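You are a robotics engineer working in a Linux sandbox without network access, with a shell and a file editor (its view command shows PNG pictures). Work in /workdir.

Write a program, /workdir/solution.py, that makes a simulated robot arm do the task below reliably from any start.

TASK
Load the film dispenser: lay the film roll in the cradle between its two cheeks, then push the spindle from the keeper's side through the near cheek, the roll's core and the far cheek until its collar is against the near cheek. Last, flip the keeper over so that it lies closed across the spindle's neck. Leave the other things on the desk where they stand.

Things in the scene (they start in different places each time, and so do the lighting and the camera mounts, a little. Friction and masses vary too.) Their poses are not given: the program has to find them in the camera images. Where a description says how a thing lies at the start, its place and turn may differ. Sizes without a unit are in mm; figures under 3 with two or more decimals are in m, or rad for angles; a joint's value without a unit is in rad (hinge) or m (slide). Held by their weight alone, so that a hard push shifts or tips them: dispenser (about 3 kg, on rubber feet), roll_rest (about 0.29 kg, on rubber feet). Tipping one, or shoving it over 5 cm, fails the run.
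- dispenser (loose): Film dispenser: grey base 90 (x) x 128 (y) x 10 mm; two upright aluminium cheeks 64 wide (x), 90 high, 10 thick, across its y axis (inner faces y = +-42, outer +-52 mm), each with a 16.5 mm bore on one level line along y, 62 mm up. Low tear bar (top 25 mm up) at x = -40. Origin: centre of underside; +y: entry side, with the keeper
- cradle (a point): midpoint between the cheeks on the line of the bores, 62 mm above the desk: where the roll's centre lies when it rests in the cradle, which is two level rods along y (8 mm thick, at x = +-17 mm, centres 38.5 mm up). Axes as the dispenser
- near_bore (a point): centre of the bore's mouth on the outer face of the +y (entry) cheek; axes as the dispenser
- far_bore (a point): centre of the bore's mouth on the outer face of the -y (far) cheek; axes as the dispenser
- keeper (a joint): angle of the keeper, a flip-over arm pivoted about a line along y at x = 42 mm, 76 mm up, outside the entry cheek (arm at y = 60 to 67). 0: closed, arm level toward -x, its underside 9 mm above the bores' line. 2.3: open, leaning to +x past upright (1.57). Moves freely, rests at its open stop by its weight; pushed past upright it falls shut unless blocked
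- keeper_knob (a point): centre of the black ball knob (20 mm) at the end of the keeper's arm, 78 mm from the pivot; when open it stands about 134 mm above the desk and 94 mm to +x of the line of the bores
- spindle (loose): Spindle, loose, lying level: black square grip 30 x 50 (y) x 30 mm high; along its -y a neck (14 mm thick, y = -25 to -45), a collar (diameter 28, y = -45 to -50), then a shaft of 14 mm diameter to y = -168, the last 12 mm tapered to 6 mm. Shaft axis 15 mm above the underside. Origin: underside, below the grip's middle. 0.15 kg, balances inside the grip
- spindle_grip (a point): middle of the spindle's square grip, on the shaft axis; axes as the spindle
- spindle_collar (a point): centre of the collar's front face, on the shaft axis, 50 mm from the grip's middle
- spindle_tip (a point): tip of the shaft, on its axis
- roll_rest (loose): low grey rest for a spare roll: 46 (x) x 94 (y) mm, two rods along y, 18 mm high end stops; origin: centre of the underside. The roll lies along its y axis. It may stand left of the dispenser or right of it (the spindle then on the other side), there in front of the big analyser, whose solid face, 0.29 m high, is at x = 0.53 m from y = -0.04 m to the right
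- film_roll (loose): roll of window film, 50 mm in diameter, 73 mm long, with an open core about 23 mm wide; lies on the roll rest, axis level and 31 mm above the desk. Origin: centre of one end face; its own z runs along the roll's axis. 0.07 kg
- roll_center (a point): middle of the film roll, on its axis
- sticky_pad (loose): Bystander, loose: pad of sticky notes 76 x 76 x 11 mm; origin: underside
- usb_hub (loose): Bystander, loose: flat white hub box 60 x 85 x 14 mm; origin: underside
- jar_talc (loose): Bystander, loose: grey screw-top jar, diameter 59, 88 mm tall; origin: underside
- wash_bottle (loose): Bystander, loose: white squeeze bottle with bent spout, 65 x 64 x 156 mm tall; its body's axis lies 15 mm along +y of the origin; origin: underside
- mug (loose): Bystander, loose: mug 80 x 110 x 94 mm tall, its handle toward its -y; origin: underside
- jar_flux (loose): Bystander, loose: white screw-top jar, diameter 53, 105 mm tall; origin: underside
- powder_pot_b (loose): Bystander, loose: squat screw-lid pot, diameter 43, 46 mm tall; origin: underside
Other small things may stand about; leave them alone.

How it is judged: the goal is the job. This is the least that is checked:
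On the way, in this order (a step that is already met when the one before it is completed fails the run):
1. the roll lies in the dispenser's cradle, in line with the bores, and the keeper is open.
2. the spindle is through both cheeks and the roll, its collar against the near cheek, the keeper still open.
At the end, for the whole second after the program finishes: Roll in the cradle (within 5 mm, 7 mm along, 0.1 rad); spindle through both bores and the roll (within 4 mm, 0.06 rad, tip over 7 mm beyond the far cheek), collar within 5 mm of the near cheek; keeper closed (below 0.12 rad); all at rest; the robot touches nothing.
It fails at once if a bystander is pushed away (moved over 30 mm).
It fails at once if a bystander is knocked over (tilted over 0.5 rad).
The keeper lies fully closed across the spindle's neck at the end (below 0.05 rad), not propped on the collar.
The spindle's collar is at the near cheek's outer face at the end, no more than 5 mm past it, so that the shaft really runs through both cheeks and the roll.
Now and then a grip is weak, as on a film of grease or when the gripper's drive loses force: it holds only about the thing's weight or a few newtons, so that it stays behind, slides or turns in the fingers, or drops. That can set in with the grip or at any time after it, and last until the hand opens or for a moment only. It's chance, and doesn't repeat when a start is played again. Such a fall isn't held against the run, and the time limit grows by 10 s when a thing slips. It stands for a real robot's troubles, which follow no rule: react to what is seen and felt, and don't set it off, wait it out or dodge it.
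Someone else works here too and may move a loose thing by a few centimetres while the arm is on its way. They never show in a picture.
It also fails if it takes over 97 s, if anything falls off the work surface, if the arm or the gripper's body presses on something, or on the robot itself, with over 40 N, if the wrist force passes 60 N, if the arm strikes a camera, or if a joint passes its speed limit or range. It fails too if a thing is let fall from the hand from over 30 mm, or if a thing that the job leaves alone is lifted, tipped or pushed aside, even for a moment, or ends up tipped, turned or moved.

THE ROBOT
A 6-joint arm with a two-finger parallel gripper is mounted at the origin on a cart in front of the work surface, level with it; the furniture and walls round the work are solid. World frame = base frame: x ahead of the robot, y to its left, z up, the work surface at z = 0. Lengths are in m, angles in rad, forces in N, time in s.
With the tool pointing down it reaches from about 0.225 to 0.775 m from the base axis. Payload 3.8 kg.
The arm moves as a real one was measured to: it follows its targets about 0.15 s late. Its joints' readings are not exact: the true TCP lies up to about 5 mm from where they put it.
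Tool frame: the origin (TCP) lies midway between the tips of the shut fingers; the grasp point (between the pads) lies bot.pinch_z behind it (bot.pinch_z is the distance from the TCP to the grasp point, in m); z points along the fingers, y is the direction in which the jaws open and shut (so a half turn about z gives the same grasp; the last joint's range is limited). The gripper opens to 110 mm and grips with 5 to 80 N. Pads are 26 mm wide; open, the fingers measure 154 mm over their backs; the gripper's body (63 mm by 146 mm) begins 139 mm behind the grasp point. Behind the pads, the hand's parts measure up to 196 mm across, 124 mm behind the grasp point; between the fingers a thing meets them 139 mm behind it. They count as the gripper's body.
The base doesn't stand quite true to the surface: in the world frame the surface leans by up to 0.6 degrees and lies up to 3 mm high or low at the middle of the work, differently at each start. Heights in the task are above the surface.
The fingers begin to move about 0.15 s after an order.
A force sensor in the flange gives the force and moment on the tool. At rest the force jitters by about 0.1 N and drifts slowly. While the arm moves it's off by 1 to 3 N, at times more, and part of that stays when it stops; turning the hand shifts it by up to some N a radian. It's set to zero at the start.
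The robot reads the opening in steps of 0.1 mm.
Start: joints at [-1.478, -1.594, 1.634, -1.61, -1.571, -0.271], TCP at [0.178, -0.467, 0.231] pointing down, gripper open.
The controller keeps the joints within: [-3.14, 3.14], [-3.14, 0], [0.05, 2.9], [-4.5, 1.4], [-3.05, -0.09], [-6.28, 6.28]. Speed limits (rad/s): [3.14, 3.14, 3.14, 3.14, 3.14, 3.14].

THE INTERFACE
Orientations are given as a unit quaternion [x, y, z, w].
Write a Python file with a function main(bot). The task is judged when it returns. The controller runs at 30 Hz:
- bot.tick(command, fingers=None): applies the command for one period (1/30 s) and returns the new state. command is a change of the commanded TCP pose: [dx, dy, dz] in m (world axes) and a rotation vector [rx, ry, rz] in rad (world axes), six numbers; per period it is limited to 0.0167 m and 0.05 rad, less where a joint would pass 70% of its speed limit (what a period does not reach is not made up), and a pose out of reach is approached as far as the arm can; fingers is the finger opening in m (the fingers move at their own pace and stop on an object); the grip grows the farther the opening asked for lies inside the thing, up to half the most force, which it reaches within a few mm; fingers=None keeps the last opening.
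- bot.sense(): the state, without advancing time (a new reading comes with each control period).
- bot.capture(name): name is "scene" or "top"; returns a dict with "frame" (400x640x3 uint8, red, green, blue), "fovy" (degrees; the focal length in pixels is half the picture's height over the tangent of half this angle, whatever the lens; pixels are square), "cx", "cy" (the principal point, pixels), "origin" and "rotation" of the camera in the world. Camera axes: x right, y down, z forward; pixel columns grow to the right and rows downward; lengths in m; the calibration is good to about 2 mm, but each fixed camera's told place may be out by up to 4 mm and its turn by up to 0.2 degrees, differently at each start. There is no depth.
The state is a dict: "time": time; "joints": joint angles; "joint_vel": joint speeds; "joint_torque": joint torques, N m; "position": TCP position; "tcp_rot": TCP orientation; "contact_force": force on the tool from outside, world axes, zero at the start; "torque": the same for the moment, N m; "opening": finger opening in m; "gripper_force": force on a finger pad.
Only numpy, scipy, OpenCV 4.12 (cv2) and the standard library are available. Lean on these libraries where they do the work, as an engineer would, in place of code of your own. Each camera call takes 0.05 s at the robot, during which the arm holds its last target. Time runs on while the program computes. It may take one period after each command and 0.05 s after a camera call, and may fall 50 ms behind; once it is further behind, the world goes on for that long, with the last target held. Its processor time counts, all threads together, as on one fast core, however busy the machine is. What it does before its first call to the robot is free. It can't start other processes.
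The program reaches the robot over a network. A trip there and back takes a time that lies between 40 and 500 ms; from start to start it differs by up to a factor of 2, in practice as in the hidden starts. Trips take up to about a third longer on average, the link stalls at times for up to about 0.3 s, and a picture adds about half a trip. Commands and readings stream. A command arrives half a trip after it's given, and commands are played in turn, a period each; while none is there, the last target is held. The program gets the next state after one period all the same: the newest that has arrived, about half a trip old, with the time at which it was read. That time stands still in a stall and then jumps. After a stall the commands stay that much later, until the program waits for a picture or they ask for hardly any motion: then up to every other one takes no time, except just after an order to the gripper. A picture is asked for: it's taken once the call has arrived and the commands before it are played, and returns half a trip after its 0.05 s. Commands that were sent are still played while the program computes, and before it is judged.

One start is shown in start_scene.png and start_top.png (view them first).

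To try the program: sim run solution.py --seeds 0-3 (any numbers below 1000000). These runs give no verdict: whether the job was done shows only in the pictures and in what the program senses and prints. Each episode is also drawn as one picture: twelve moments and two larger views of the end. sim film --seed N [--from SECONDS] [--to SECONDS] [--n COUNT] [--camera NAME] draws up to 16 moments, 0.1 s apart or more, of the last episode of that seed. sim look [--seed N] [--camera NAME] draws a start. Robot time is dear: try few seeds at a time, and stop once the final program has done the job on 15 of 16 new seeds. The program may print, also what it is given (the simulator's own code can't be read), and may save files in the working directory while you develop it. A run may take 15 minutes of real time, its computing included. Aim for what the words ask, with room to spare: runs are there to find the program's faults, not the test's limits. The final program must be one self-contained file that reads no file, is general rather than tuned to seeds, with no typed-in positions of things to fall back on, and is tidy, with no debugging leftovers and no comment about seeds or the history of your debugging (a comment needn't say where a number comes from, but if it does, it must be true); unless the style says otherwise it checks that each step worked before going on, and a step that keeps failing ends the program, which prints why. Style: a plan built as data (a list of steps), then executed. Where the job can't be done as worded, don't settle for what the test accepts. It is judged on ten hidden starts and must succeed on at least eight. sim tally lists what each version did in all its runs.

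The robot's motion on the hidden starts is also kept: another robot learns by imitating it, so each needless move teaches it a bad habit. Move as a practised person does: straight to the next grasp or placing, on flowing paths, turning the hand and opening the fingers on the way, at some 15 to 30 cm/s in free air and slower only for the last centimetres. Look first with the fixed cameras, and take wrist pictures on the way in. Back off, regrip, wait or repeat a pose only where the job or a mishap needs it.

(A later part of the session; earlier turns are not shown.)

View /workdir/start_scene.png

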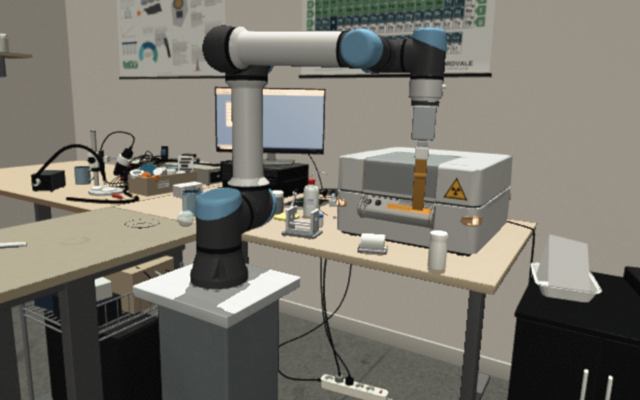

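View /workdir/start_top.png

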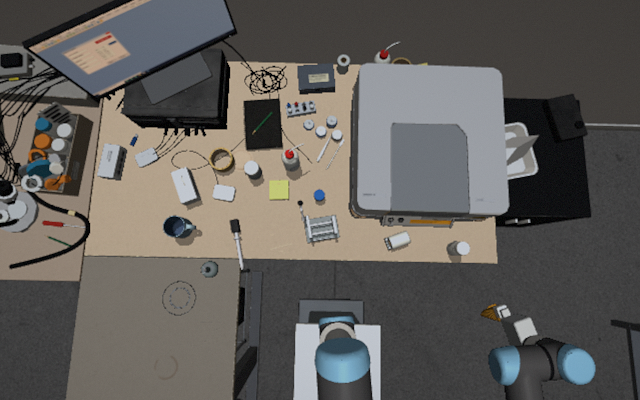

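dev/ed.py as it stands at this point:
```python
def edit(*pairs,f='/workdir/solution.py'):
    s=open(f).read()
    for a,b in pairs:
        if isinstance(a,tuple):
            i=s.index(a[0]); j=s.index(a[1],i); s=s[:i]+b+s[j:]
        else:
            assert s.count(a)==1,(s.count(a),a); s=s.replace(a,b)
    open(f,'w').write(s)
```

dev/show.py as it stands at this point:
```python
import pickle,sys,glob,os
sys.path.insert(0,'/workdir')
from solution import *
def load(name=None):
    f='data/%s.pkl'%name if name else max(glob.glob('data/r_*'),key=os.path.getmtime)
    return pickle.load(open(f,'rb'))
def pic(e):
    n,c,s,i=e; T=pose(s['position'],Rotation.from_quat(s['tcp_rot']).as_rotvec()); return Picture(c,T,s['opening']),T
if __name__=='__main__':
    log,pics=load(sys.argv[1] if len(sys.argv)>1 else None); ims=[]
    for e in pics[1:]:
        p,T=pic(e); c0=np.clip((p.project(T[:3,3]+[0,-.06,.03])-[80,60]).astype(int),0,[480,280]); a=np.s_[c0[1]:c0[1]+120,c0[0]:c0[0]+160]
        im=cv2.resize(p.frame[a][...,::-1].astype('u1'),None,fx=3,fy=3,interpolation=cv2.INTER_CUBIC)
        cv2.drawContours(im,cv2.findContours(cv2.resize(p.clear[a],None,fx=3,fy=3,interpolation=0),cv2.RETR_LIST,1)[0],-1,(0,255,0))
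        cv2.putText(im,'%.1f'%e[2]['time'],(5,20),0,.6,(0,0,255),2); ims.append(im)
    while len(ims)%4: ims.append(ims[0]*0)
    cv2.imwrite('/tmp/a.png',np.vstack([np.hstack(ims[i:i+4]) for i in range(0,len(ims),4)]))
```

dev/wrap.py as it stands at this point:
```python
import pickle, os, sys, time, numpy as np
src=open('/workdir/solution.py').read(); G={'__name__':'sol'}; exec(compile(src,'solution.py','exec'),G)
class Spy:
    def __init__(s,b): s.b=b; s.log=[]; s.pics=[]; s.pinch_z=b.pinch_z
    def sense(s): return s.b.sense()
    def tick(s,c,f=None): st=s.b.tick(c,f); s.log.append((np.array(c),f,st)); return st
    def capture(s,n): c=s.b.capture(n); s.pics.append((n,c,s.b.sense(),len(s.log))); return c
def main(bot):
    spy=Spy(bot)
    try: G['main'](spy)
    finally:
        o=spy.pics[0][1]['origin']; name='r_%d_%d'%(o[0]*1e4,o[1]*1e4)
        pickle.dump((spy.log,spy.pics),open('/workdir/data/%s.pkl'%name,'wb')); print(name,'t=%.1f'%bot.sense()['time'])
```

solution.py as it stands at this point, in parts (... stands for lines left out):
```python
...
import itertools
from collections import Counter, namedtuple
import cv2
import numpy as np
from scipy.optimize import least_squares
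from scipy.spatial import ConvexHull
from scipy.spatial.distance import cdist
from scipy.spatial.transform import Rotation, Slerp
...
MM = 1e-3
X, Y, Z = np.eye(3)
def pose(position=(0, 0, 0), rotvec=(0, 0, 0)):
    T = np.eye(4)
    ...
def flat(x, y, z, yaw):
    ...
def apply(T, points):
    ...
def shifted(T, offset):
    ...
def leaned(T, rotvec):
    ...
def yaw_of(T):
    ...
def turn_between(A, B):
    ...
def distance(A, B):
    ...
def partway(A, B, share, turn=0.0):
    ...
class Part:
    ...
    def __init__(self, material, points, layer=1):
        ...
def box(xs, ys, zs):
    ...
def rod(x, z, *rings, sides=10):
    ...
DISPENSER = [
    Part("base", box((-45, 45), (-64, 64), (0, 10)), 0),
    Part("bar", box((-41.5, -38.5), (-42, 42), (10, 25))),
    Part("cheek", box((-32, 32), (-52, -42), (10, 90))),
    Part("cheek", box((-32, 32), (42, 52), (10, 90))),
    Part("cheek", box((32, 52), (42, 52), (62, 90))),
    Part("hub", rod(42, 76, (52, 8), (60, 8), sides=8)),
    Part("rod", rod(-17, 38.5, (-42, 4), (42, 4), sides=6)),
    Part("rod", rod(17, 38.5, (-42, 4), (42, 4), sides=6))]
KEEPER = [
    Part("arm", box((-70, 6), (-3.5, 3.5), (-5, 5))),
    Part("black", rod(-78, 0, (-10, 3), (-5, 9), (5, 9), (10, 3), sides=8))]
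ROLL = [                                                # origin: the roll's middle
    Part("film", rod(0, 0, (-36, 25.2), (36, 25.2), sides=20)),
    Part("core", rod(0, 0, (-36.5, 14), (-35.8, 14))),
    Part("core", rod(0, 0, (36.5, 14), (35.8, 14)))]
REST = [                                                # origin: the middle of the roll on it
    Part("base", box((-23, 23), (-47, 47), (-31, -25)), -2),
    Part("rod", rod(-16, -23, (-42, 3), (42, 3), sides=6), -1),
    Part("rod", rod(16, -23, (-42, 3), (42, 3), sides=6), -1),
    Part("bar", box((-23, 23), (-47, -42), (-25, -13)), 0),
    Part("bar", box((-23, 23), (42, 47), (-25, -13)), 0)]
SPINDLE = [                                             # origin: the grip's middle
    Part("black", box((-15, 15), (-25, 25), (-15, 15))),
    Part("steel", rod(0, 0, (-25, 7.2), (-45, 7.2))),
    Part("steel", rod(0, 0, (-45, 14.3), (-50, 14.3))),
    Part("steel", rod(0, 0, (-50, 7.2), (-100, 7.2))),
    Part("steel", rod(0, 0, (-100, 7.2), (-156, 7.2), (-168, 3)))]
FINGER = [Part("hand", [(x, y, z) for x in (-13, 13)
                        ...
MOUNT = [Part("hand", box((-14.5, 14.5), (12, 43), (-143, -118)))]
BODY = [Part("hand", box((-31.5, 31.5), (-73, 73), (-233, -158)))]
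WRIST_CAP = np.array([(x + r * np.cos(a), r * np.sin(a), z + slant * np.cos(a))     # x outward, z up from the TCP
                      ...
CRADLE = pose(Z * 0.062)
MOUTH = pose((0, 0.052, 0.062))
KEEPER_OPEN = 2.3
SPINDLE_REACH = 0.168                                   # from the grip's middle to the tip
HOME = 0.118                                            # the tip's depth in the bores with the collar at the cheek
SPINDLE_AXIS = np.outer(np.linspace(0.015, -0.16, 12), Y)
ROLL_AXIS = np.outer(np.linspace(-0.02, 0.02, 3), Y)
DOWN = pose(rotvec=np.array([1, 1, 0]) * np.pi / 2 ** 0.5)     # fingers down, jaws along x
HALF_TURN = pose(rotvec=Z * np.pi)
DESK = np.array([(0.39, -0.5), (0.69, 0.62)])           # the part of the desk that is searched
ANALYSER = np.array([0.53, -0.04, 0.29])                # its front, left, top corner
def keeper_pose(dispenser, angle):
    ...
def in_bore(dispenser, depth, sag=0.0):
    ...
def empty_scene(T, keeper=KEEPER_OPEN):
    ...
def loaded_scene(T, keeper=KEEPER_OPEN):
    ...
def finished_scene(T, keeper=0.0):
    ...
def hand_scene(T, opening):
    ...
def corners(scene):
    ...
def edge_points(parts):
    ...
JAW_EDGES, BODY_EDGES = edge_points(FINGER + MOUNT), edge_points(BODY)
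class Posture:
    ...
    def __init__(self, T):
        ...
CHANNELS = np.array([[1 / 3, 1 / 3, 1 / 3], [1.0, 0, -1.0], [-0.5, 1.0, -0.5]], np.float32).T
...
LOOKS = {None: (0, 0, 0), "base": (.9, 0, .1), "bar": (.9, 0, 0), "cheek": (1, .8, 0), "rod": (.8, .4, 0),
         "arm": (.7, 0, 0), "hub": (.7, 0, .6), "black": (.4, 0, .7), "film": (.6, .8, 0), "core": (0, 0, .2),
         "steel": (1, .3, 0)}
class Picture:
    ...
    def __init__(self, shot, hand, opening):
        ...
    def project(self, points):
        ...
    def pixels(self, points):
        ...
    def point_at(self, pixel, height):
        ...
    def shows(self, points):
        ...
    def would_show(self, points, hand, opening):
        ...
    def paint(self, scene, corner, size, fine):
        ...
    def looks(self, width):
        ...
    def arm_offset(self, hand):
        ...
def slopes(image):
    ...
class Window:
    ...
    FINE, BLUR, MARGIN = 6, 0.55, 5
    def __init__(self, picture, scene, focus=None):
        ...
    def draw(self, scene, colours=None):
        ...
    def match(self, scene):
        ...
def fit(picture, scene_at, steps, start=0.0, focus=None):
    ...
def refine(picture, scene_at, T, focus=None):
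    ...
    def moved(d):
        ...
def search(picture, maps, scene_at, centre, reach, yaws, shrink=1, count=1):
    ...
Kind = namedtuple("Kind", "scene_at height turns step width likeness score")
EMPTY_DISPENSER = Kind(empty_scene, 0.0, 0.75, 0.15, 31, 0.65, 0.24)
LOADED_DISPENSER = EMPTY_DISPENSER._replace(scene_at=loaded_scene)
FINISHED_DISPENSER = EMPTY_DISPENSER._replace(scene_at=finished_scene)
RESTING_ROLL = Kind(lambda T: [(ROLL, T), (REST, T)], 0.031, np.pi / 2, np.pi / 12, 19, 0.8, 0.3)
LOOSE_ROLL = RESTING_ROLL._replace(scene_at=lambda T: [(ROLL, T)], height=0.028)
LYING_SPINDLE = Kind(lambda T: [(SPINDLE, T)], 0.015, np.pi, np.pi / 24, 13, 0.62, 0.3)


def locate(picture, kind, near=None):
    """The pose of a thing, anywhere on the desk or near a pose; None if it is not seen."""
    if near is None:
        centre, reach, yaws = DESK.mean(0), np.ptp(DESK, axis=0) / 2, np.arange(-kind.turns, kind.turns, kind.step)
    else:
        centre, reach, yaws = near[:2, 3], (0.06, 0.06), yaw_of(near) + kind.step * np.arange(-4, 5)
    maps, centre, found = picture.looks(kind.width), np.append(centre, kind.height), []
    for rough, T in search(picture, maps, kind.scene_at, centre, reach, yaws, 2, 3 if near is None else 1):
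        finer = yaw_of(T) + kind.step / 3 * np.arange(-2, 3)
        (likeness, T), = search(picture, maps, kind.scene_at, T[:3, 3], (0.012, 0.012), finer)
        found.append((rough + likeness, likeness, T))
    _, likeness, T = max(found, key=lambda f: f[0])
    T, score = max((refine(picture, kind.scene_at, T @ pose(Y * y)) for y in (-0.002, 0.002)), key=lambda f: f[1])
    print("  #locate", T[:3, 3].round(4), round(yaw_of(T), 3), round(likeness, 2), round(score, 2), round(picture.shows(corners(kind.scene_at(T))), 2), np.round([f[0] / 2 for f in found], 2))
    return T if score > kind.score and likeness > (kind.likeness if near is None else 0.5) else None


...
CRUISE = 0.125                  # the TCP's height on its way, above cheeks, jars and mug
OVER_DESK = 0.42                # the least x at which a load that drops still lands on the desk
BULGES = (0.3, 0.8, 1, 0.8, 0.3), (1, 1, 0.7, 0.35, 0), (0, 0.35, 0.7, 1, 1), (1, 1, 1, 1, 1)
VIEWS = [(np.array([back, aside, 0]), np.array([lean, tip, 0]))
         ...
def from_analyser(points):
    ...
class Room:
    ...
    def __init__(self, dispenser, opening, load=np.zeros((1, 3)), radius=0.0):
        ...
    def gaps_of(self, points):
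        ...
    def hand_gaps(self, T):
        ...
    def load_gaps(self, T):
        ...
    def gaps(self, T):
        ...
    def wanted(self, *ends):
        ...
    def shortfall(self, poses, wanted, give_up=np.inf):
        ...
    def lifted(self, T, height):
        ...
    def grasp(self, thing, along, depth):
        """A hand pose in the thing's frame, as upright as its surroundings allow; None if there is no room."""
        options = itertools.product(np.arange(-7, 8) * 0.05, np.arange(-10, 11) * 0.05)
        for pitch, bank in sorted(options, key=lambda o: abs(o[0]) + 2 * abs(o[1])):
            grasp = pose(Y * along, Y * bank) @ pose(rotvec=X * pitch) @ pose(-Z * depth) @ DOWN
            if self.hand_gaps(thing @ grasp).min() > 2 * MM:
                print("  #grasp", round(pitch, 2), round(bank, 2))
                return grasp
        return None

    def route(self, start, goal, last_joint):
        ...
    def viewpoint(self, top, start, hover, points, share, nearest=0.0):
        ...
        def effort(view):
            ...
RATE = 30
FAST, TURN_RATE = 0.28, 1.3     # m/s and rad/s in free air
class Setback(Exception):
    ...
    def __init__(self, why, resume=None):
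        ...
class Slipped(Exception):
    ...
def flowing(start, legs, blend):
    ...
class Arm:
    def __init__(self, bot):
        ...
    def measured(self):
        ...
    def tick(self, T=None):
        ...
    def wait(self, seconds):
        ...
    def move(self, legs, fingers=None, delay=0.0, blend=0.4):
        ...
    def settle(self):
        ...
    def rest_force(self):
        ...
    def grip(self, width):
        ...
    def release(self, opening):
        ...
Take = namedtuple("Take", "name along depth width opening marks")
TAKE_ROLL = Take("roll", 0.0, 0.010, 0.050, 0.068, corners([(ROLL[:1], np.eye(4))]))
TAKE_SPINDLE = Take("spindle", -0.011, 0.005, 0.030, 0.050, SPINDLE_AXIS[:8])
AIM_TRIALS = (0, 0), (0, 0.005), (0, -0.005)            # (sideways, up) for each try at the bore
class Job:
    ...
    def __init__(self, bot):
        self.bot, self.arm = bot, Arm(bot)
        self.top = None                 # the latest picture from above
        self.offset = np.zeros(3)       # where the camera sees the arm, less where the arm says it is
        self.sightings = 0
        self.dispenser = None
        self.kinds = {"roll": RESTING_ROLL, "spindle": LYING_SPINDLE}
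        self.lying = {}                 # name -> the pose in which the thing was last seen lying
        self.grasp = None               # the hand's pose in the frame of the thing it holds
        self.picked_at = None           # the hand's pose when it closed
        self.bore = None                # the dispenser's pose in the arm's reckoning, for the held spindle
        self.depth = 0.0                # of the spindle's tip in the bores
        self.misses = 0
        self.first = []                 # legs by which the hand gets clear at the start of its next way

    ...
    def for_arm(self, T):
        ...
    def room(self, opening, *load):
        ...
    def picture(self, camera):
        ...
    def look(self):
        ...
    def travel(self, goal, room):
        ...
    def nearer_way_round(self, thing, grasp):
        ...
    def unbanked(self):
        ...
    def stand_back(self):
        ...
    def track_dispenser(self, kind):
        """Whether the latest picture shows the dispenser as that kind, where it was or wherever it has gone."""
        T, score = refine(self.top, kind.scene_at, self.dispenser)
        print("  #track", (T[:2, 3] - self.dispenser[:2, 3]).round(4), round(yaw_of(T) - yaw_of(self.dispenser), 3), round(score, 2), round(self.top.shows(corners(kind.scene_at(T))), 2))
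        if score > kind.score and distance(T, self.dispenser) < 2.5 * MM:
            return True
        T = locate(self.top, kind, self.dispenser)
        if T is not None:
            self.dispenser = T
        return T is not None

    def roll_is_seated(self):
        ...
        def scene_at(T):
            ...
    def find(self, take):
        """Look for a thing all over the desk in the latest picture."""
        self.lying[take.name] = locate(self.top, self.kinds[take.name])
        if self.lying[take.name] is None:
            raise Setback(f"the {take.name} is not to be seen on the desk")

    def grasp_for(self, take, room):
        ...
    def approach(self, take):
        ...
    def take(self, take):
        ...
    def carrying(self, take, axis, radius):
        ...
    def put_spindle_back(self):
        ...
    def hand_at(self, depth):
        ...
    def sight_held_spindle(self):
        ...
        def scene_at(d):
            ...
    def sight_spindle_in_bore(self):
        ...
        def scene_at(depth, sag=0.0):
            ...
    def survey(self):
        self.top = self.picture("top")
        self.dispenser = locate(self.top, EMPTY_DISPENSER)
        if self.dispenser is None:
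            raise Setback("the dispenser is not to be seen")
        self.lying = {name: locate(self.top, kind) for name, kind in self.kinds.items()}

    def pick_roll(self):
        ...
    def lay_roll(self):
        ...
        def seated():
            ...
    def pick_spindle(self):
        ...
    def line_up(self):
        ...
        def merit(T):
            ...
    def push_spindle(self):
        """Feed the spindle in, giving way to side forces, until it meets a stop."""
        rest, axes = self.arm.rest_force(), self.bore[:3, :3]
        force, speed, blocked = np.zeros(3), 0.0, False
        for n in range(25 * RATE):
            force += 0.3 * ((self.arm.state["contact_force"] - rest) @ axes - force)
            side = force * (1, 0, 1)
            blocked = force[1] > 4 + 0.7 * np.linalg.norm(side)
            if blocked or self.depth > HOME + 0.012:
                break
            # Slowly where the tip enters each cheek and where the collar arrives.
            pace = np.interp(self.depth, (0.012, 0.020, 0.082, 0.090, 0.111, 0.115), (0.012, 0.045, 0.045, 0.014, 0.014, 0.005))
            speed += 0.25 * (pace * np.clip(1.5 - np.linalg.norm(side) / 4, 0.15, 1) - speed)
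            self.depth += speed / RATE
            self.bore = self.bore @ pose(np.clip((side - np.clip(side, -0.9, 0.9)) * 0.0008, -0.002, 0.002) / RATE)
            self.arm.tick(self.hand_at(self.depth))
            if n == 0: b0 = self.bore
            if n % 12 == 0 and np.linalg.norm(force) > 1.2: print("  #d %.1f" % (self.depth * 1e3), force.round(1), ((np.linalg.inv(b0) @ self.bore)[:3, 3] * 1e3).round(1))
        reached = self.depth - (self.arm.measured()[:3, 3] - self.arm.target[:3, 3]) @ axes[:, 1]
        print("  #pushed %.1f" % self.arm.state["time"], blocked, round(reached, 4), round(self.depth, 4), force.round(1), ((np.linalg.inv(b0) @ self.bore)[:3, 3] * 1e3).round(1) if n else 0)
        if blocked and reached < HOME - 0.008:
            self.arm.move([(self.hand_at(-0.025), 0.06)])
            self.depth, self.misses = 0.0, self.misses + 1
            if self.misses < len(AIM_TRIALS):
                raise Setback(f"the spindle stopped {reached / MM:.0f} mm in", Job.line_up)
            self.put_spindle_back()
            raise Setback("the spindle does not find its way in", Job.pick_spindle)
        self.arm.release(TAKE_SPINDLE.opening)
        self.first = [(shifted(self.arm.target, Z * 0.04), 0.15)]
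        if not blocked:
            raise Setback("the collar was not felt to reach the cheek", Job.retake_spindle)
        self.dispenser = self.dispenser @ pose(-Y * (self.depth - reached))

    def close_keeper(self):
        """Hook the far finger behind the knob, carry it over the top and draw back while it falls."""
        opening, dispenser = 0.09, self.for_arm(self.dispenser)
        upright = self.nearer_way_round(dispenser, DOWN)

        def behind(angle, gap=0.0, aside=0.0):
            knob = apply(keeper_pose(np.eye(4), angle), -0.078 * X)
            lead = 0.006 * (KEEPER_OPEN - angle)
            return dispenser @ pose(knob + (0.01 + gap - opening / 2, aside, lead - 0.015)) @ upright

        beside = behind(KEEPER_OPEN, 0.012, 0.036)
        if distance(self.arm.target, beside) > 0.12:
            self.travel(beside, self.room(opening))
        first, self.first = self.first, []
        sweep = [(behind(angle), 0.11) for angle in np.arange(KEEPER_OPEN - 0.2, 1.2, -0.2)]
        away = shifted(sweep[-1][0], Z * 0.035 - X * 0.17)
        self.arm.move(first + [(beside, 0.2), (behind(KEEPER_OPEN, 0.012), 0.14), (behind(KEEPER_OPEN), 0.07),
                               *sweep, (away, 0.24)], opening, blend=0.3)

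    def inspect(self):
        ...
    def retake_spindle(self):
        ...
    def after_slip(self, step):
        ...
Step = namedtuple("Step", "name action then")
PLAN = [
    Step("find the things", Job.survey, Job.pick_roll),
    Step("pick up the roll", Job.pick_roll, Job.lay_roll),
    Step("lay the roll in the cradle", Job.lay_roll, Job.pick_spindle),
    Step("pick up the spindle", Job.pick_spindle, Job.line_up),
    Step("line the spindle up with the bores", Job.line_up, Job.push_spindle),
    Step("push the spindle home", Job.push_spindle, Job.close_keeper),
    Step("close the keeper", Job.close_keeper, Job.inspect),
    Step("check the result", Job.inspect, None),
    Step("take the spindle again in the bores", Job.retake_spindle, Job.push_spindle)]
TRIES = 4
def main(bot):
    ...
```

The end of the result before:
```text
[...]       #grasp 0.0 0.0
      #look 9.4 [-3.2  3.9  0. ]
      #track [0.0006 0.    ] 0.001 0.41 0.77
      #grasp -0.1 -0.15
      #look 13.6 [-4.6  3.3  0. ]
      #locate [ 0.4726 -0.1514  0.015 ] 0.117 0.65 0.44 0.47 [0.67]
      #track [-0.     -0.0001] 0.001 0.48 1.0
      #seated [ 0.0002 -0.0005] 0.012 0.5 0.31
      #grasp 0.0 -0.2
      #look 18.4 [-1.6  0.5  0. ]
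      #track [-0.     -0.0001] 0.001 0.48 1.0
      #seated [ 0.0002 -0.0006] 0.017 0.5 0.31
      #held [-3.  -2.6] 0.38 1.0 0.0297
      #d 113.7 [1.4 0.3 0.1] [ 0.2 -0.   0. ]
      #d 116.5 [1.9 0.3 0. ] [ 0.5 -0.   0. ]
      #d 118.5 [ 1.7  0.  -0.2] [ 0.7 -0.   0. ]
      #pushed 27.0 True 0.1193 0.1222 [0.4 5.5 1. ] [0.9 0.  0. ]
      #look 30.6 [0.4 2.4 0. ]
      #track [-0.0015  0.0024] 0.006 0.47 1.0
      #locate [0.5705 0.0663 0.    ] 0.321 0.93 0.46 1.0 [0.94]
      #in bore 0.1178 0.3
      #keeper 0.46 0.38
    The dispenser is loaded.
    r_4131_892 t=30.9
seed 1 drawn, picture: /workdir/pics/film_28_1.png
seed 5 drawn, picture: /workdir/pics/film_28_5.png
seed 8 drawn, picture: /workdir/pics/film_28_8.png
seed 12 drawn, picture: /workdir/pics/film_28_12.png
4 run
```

```bash
cd /workdir; python3 - <<'E'
import sys; sys.path.insert(0,'dev')
from ed import edit
edit(
("def locate(picture, kind, near=None):","def locate(picture, kind, near=None, familiar=0.0):"),
('''None if it is not seen."""
    if near''','''None if it is not seen. `familiar` looks are ignored."""
    if near'''),
("    maps, centre, found = picture.looks(kind.width), np.append(centre, kind.height), []\n","    maps, centre, found = np.maximum(picture.looks(kind.width) - familiar, 0), np.append(centre, kind.height), []\n"),
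('''    T, score = max((refine(picture, kind.scene_at, T @ pose(Y * y)) for y in (-0.002, 0.002)), key=lambda f: f[1])
''','''    window = Window(picture, kind.scene_at(T))
    starts = [T @ pose(offset) for offset in box((-0.0025, 0, 0.0025), (-0.0025, 0, 0.0025), (0,))]
    starts.sort(key=lambda start: window.match(kind.scene_at(start)))
    T, score = max((refine(picture, kind.scene_at, start) for start in starts[-2:]), key=lambda f: f[1])
'''),
("itertools.product(np.arange(-7, 8) * 0.05,","itertools.product(np.arange(-5, 6) * 0.05,"),
('''        if score > kind.score and distance(T, self.dispenser) < 2.5 * MM:
            return True
        T = locate(self.top, kind, self.dispenser)
''','''        if score < kind.score or distance(T, self.dispenser) > 2.5 * MM:
            T = locate(self.top, kind, self.dispenser)
        elif self.top.shows(corners(kind.scene_at(T))) < 0.95:
            return True
'''),
('''        """Look for a thing all over the desk in the latest picture."""
        self.lying[take.name] = locate(self.top, self.kinds[take.name])''','''        """Look all over the desk for a thing, leaving out whatever else lay there at the start."""
        kind, first_place = self.kinds[take.name], self.first_places[take.name]
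        familiar = 0.0
        if first_place is not None:
            familiar = self.first_top.looks(kind.width)
            outline = cv2.convexHull(self.top.pixels(corners(kind.scene_at(first_place))))
            cv2.fillConvexPoly(familiar, outline, (0, 0, 0))
            cv2.polylines(familiar, [outline], True, (0, 0, 0), 5)
        self.lying[take.name] = locate(self.top, kind, familiar=familiar)'''),
('''self.kinds.items()}
''','''self.kinds.items()}
        self.first_top, self.first_places = self.top, dict(self.lying)
'''),
('''        self.grasp = None ''','''        self.first_top, self.first_places = None, {}
        self.grasp = None '''),
('''        self.first = [(shifted(self.arm.target, Z * 0.04), 0.15)]
        if not blocked:
            raise Setback("the collar was not felt to reach the cheek", Job.retake_spindle)
        self.dispenser = self.dispenser @ pose(-Y * (self.depth - reached))
''','''        self.first = [(shifted(self.arm.target, Z * 0.04 + axes[:, 1] * 0.012), 0.15)]
        if not blocked:
            raise Setback("the collar was not felt to reach the cheek", Job.retake_spindle)
'''),
("*sweep, (away, 0.24)], opening, blend=0.3)","*sweep, (away, 0.24)], opening, 0.4 if first else 0, blend=0.3)"),
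("opening, dispenser = 0.09,","opening, dispenser = 0.08,"),
("Z * 0.035 - X * 0.17)","Z * 0.035 - X * 0.16)"),
)
from show import *
log,pics=load('r_3809_961')
for c,f,s in log:
    if 10.3<s['time']<11.5: print(round(s['time'],2),np.round(s['position'],3),round(np.linalg.norm(s['position']-[.4705,.3958,.015]),3))
E
time sim run dev/wrap.py --seeds 100-107 > /tmp/o1.txt; grep -v '#d \|#grasp 0.0 0.0\|#track\|drawn' /tmp/o1.txt
```

```text
10.32 [0.516 0.131 0.123] 0.29
10.35 [0.513 0.139 0.124] 0.282
10.4 [0.508 0.151 0.124] 0.27
10.43 [0.505 0.158 0.124] 0.264
10.46 [0.502 0.166 0.125] 0.256
10.5 [0.497 0.177 0.125] 0.246
10.53 [0.494 0.186 0.125] 0.238
10.56 [0.491 0.192 0.125] 0.233
10.58 [0.488 0.198 0.125] 0.227
10.62 [0.485 0.207 0.125] 0.219
10.65 [0.481 0.216 0.125] 0.211
10.7 [0.476 0.229 0.125] 0.2
10.73 [0.472 0.237 0.125] 0.193
10.76 [0.47  0.244 0.125] 0.188
10.79 [0.466 0.252 0.125] 0.181
10.82 [0.463 0.261 0.125] 0.174
10.87 [0.458 0.272 0.125] 0.166
10.89 [0.455 0.278 0.125] 0.162
10.92 [0.453 0.285 0.125] 0.157
10.96 [0.448 0.295 0.125] 0.151
10.99 [0.445 0.304 0.125] 0.146
10.99 [0.445 0.304 0.125] 0.146
11.02 [0.442 0.31  0.125] 0.142
11.02 [0.442 0.31  0.125] 0.142
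11.02 [0.442 0.31  0.125] 0.142
11.02 [0.442 0.31  0.125] 0.142
11.02 [0.442 0.31  0.125] 0.142
11.02 [0.442 0.31  0.125] 0.142
11.25 [0.419 0.364 0.123] 0.123
11.28 [0.418 0.368 0.122] 0.123
11.31 [0.417 0.37  0.122] 0.123
11.35 [0.416 0.372 0.122] 0.122
11.38 [0.415 0.374 0.122] 0.122
seed 100: ran (32.57 s, 1.04 s of it while the program computed)
  peaks (forces smoothed over 0.04 s; joint_speed as a share of its limit): {'wrist_N': 12.44, 'joint_speed': 0.44}
  printed:
      #locate [0.5386 0.1135 0.    ] -0.229 0.88 0.41 1.0 [0.88 0.64 0.56]
      #locate [0.5242 0.4489 0.031 ] 0.101 0.94 0.5 1.0 [0.91 0.84 0.77]
      #locate [ 0.4342 -0.1864  0.015 ] 0.325 0.92 0.55 1.0 [0.91 0.69 0.69]
      #look 4.7 [-1.2 -9.4 -0. ]
      #locate [0.5244 0.4492 0.031 ] 0.101 0.94 0.5 0.99 [0.95]
      #look 9.5 [-0.7 -5.5  0. ]
      #look 13.7 [-3.2 -7.   0. ]
      #locate [ 0.4344 -0.188   0.015 ] 0.329 0.61 0.46 0.42 [0.62]
      #seated [ 0.0004 -0.0016] 0.01 0.5 0.35
      #look 18.9 [ 0. -9.  0.]
      #seated [ 0.0003 -0.0014] 0.009 0.49 0.35
      #held [-4.2 -2.8] 0.44 0.62 0.0279
      #pushed 27.6 True 0.1207 0.1231 [-0.5  4.7 -0.6] [1.5 0.  0. ]
      #look 31.1 [ 1.4 -5.9  0. ]
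      #in bore 0.1192 0.32
      #keeper 0.45 0.38
    The dispenser is loaded.
    r_3771_939 t=31.2
seed 101: ran (32.86 s, 0.96 s of it while the program computed)
  peaks (forces smoothed over 0.04 s; joint_speed as a share of its limit): {'wrist_N': 13.23, 'joint_speed': 0.34}
  printed:
      #locate [0.4527 0.1252 0.    ] 0.109 0.9 0.39 1.0 [0.9  0.64 0.63]
      #locate [0.4521 0.4849 0.031 ] -0.003 0.97 0.53 1.0 [0.93 0.8  0.75]
      #locate [ 0.4926 -0.1436  0.015 ] -0.445 0.87 0.63 1.0 [0.88 0.66 0.54]
      #look 4.9 [ 0.  -3.8  0. ]
      #locate [0.4521 0.4846 0.031 ] -0.005 0.93 0.5 0.88 [0.94]
      #look 9.9 [-0.2  0.9  0. ]
      #grasp 0.1 -0.25
      #look 13.9 [-0.9 -0.7 -0. ]
      #locate [ 0.4929 -0.1436  0.015 ] -0.448 0.61 0.49 0.53 [0.63]
      #seated [-0.0002  0.0005] -0.003 0.45 0.33
      #grasp 0.1 -0.25
      #look 18.8 [ 1.6 -2.9 -0. ]
      #seated [-0.0001  0.0006] -0.001 0.45 0.32
      #held [-3.6 -3.4] 0.51 1.0 0.0297
      #pushed 27.8 True 0.1218 0.1244 [ 1.2  5.8 -0.9] [0.4 0.  0. ]
      #look 31.4 [ 3.6 -0.7  0. ]
      #in bore 0.1187 0.34
      #keeper 0.43 0.32
    The dispenser is loaded.
    r_3684_1040 t=31.5
seed 102: ran (43.58 s, 1.84 s of it while the program computed)
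  peaks (forces smoothed over 0.04 s; joint_speed as a share of its limit): {'wrist_N': 14.21, 'joint_speed': 0.48}; upsets: ['spindle was moved 26 mm at 2.5 s']
  printed:
      #locate [0.5191 0.0557 0.    ] -0.07 0.87 0.41 1.0 [0.87 0.59 0.56]
      #locate [0.5482 0.3987 0.031 ] 0.229 0.94 0.47 1.0 [0.92 0.78 0.75]
      #locate [ 0.4322 -0.0841  0.015 ] 0.588 0.88 0.55 1.0 [0.87 0.58 0.66]
      #look 4.6 [ 2.9 -1.3  0. ]
      #locate [0.5483 0.3988 0.031 ] 0.232 0.93 0.46 1.0 [0.94]
      #look 9.6 [3.6 2.1 0. ]
      #look 13.2 [ 4.6  1.4 -0. ]
      #locate [ 0.4072 -0.0761  0.015 ] 0.587 0.72 0.6 0.96 [0.71]
      #seated [ 0.0001 -0.0003] -0.003 0.54 0.34
    line the spindle up with the bores: the thing has left the fingers
      #look 17.5 [3.1 0.9 0. ]
      #locate [ 0.404  -0.0783  0.015 ] 0.559 0.91 0.53 1.0 [0.89 0.7  0.6 ]
      #look 19.1 [2.5 1.3 0. ]
      #locate [ 0.4042 -0.0778  0.015 ] 0.559 0.83 0.59 0.98 [0.84]
      #seated [-0.0001 -0.0003] -0.002 0.55 0.36
    line the spindle up with the bores: the thing has left the fingers
      #look 23.6 [3.  0.8 0. ]
      #locate [ 0.402  -0.0791  0.015 ] 0.533 0.89 0.54 1.0 [0.9  0.72 0.62]
      #look 25.2 [2.4 1.4 0. ]
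      #locate [ 0.4018 -0.0789  0.015 ] 0.533 0.84 0.58 0.98 [0.85]
      #seated [ 0.0001 -0.0004] 0.008 0.55 0.36
      #look 29.9 [5.5 0.2 0. ]
      #seated [-0.0001 -0.0003] -0.005 0.55 0.37
      #held [-1.3 -4.2] 0.62 0.88 0.0271
      #pushed 38.5 True 0.1199 0.1224 [0.3 5.6 1.8] [-0.   0.   0.3]
      #look 42.1 [4.7 1.  0. ]
      #in bore 0.1176 0.3
      #keeper 0.47 0.4
    The dispenser is loaded.
    r_4057_729 t=42.2
seed 103: ran (32.77 s, 1.15 s of it while the program computed)
  peaks (forces smoothed over 0.04 s; joint_speed as a share of its limit): {'wrist_N': 12.56, 'joint_speed': 0.35}; upsets: ['spindle was moved 18 mm at 12.5 s']
  printed:
      #locate [0.4605 0.1688 0.    ] 0.267 0.96 0.41 1.0 [0.95 0.64 0.72]
      #locate [0.4535 0.5136 0.031 ] -0.027 0.92 0.59 1.0 [0.81 0.87 0.78]
      #locate [ 0.469  -0.1435  0.015 ] 0.178 0.88 0.56 1.0 [0.87 0.69 0.65]
      #look 4.8 [0.4 2.4 0. ]
      #locate [0.4534 0.5136 0.031 ] -0.026 0.84 0.6 0.78 [0.86]
      #look 9.3 [0.5 6.5 0. ]
      #grasp 0.0 -0.15
      #look 13.8 [-2.2  7.1  0. ]
      #locate [ 0.4686 -0.1614  0.015 ] 0.175 0.6 0.49 0.48 [0.62]
      #seated [-0.0017 -0.0011] 0.002 0.45 0.3
      #grasp 0.0 -0.15
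      #look 19.1 [2.3 4.  0. ]
      #seated [-0.0017 -0.0011] 0.011 0.44 0.29
      #held [-1.8 -7.5] 0.24 0.88 0.0287
      #pushed 27.9 True 0.1221 0.1242 [-0.2  4.3  0.3] [0. 0. 0.]
      #look 31.3 [2.2 4.8 0. ]
      #in bore 0.1194 0.38
      #keeper 0.44 0.35
    The dispenser is loaded.
    r_3808_722 t=31.4
seed 104: ran (28.97 s, 1.15 s of it while the program computed)
  peaks (forces smoothed over 0.04 s; joint_speed as a share of its limit): {'wrist_N': 14.33, 'joint_speed': 0.35}
  printed:
      #locate [0.5325 0.0974 0.    ] -0.181 0.87 0.42 1.0 [0.87 0.6  0.58]
      #locate [ 0.4432 -0.1884  0.031 ] 0.21 0.97 0.52 1.0 [0.94 0.77 0.75]
      #locate [0.5184 0.4712 0.015 ] 0.317 0.91 0.54 1.0 [0.9  0.65 0.62]
      #look 3.1 [-5.3 -1.8  0. ]
      #locate [ 0.4433 -0.1883  0.031 ] 0.206 0.82 0.41 0.99 [0.83]
      #look 7.3 [-4.8 -2.3  0. ]
      #look 11.8 [-0. -3.  0.]
      #locate [0.5179 0.4724 0.015 ] 0.318 0.87 0.5 0.98 [0.88]
      #seated [ 0.0017 -0.0024] 0.006 0.47 0.3
      #look 15.5 [-2.9 -3.2  0. ]
      #seated [ 0.0017 -0.0024] 0.005 0.46 0.3
      #held [-4.   0.3] 0.38 0.75 0.0273
      #pushed 23.9 True 0.1185 0.1214 [ 1.2  5.8 -0.7] [1.2 0.  0. ]
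      #look 27.5 [-1.  -1.9  0. ]
      #in bore 0.1195 0.27
      #keeper 0.42 0.35
    The dispenser is loaded.
    r_3831_593 t=27.6
seed 105: ran (28.32 s, 1.52 s of it while the program computed)
  peaks (forces smoothed over 0.04 s; joint_speed as a share of its limit): {'wrist_N': 12.7, 'joint_speed': 0.42}; upsets: ['spindle was moved 29 mm at 8.1 s']
  printed:
      #locate [0.5242 0.2184 0.    ] 0.048 0.87 0.39 1.0 [0.85 0.68 0.64]
      #locate [ 0.4388 -0.0546  0.031 ] -0.25 0.97 0.48 1.0 [0.96 0.8  0.77]
      #locate [0.5485 0.3984 0.015 ] -2.633 0.91 0.59 1.0 [0.91 0.69 0.67]
      #look 3.0 [-0.4  3.5  0. ]
      #locate [ 0.4388 -0.0546  0.031 ] -0.251 0.95 0.47 1.0 [0.94]
      #look 7.1 [1.9 2.  0. ]
      #look 10.7 [2.8 2.8 0. ]
      #locate [0.5704 0.4178 0.015 ] -2.635 0.79 0.57 0.96 [0.8]
      #look 15.8 [7.8 3.6 0. ]
      #seated [-0.0024 -0.001 ] 0.02 0.48 0.31
      #held [-2.9  6. ] 0.27 0.88 0.0279
      #pushed 22.9 True 0.11 0.1154 [ 0.6  6.8 -0.3] [ 0.2 -0.   0. ]
      #look 26.4 [6.3 3.6 0. ]
      #locate [0.5246 0.2146 0.    ] 0.047 0.92 0.44 1.0 [0.93]
      #in bore 0.1171 0.31
      #keeper 0.44 0.35
    The dispenser is loaded.
    r_3932_1038 t=27.0
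seed 106: ran (32.61 s, 1.07 s of it while the program computed)
  peaks (forces smoothed over 0.04 s; joint_speed as a share of its limit): {'wrist_N': 14.58, 'joint_speed': 0.32}
  printed:
      #locate [0.5047 0.0676 0.    ] 0.025 0.9 0.48 1.0 [0.9  0.64 0.6 ]
      #locate [0.4462 0.4303 0.031 ] 0.387 0.92 0.46 1.0 [0.9  0.79 0.66]
      #locate [ 0.4615 -0.2204  0.015 ] -1.035 0.83 0.51 1.0 [0.82 0.68 0.6 ]
      #look 4.8 [-3.2 -7.2  0. ]
      #locate [0.4461 0.4302 0.031 ] 0.384 0.88 0.47 0.91 [0.89]
      #look 9.6 [-3.2 -3.6  0. ]
      #look 13.4 [-5.1 -2.8  0. ]
      #locate [ 0.4625 -0.2214  0.015 ] -1.04 0.7 0.47 0.82 [0.72]
      #seated [ 0.0001 -0.0007] 0.007 0.51 0.28
      #look 18.9 [-1.1 -5.6  0. ]
      #seated [-0.0002 -0.0003] -0.007 0.54 0.34
      #held [-3.6 -3.2] 0.55 0.75 0.0277
      #pushed 27.7 True 0.121 0.1234 [-0.7  5.8  2.2] [-0.2 -0.   2. ]
      #look 31.2 [ 0.2 -3.9  0. ]
      #in bore 0.1196 0.41
      #keeper 0.44 0.33
    The dispenser is loaded.
    r_3588_570 t=31.2
seed 107: ran (28.88 s, 1.07 s of it while the program computed)
  peaks (forces smoothed over 0.04 s; joint_speed as a share of its limit): {'wrist_N': 17.2, 'joint_speed': 0.39}
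  printed:
      #locate [0.5527 0.103  0.    ] 0.032 0.89 0.44 1.0 [0.88 0.65 0.58]
      #locate [ 0.4694 -0.1272  0.031 ] 0.293 0.97 0.48 1.0 [0.97 0.82 0.77]
      #locate [0.4544 0.1937 0.015 ] -2.5 0.71 0.52 1.0 [0.73 0.62 0.51]
      #grasp -0.1 -0.15
      #look 3.1 [-1.9 -3.9  0. ]
      #locate [ 0.4694 -0.1271  0.031 ] 0.292 0.95 0.48 0.96 [0.96]
      #grasp 0.0 -0.2
      #look 7.2 [-1.2 -5.1  0. ]
      #look 10.7 [ 1.1 -2.9  0. ]
      #locate [0.4548 0.1937 0.015 ] -2.497 0.55 0.51 0.96 [0.56]
      #look 15.5 [ 3.7 -6.1  0. ]
      #seated [0.0002 0.0007] 0.01 0.49 0.35
      #held [-3.7 -3.8] 0.43 0.75 0.0279
      #pushed 23.8 True 0.1176 0.1209 [0.7 4.8 0. ] [ 0.2  0.  -0. ]
      #look 27.4 [ 3.2 -3.3  0. ]
      #in bore 0.1183 0.36
      #keeper 0.46 0.36
    The dispenser is loaded.
    r_3824_710 t=27.5
8 run

real	1m40.073s
user	0m0.028s
sys	0m0.000s
```

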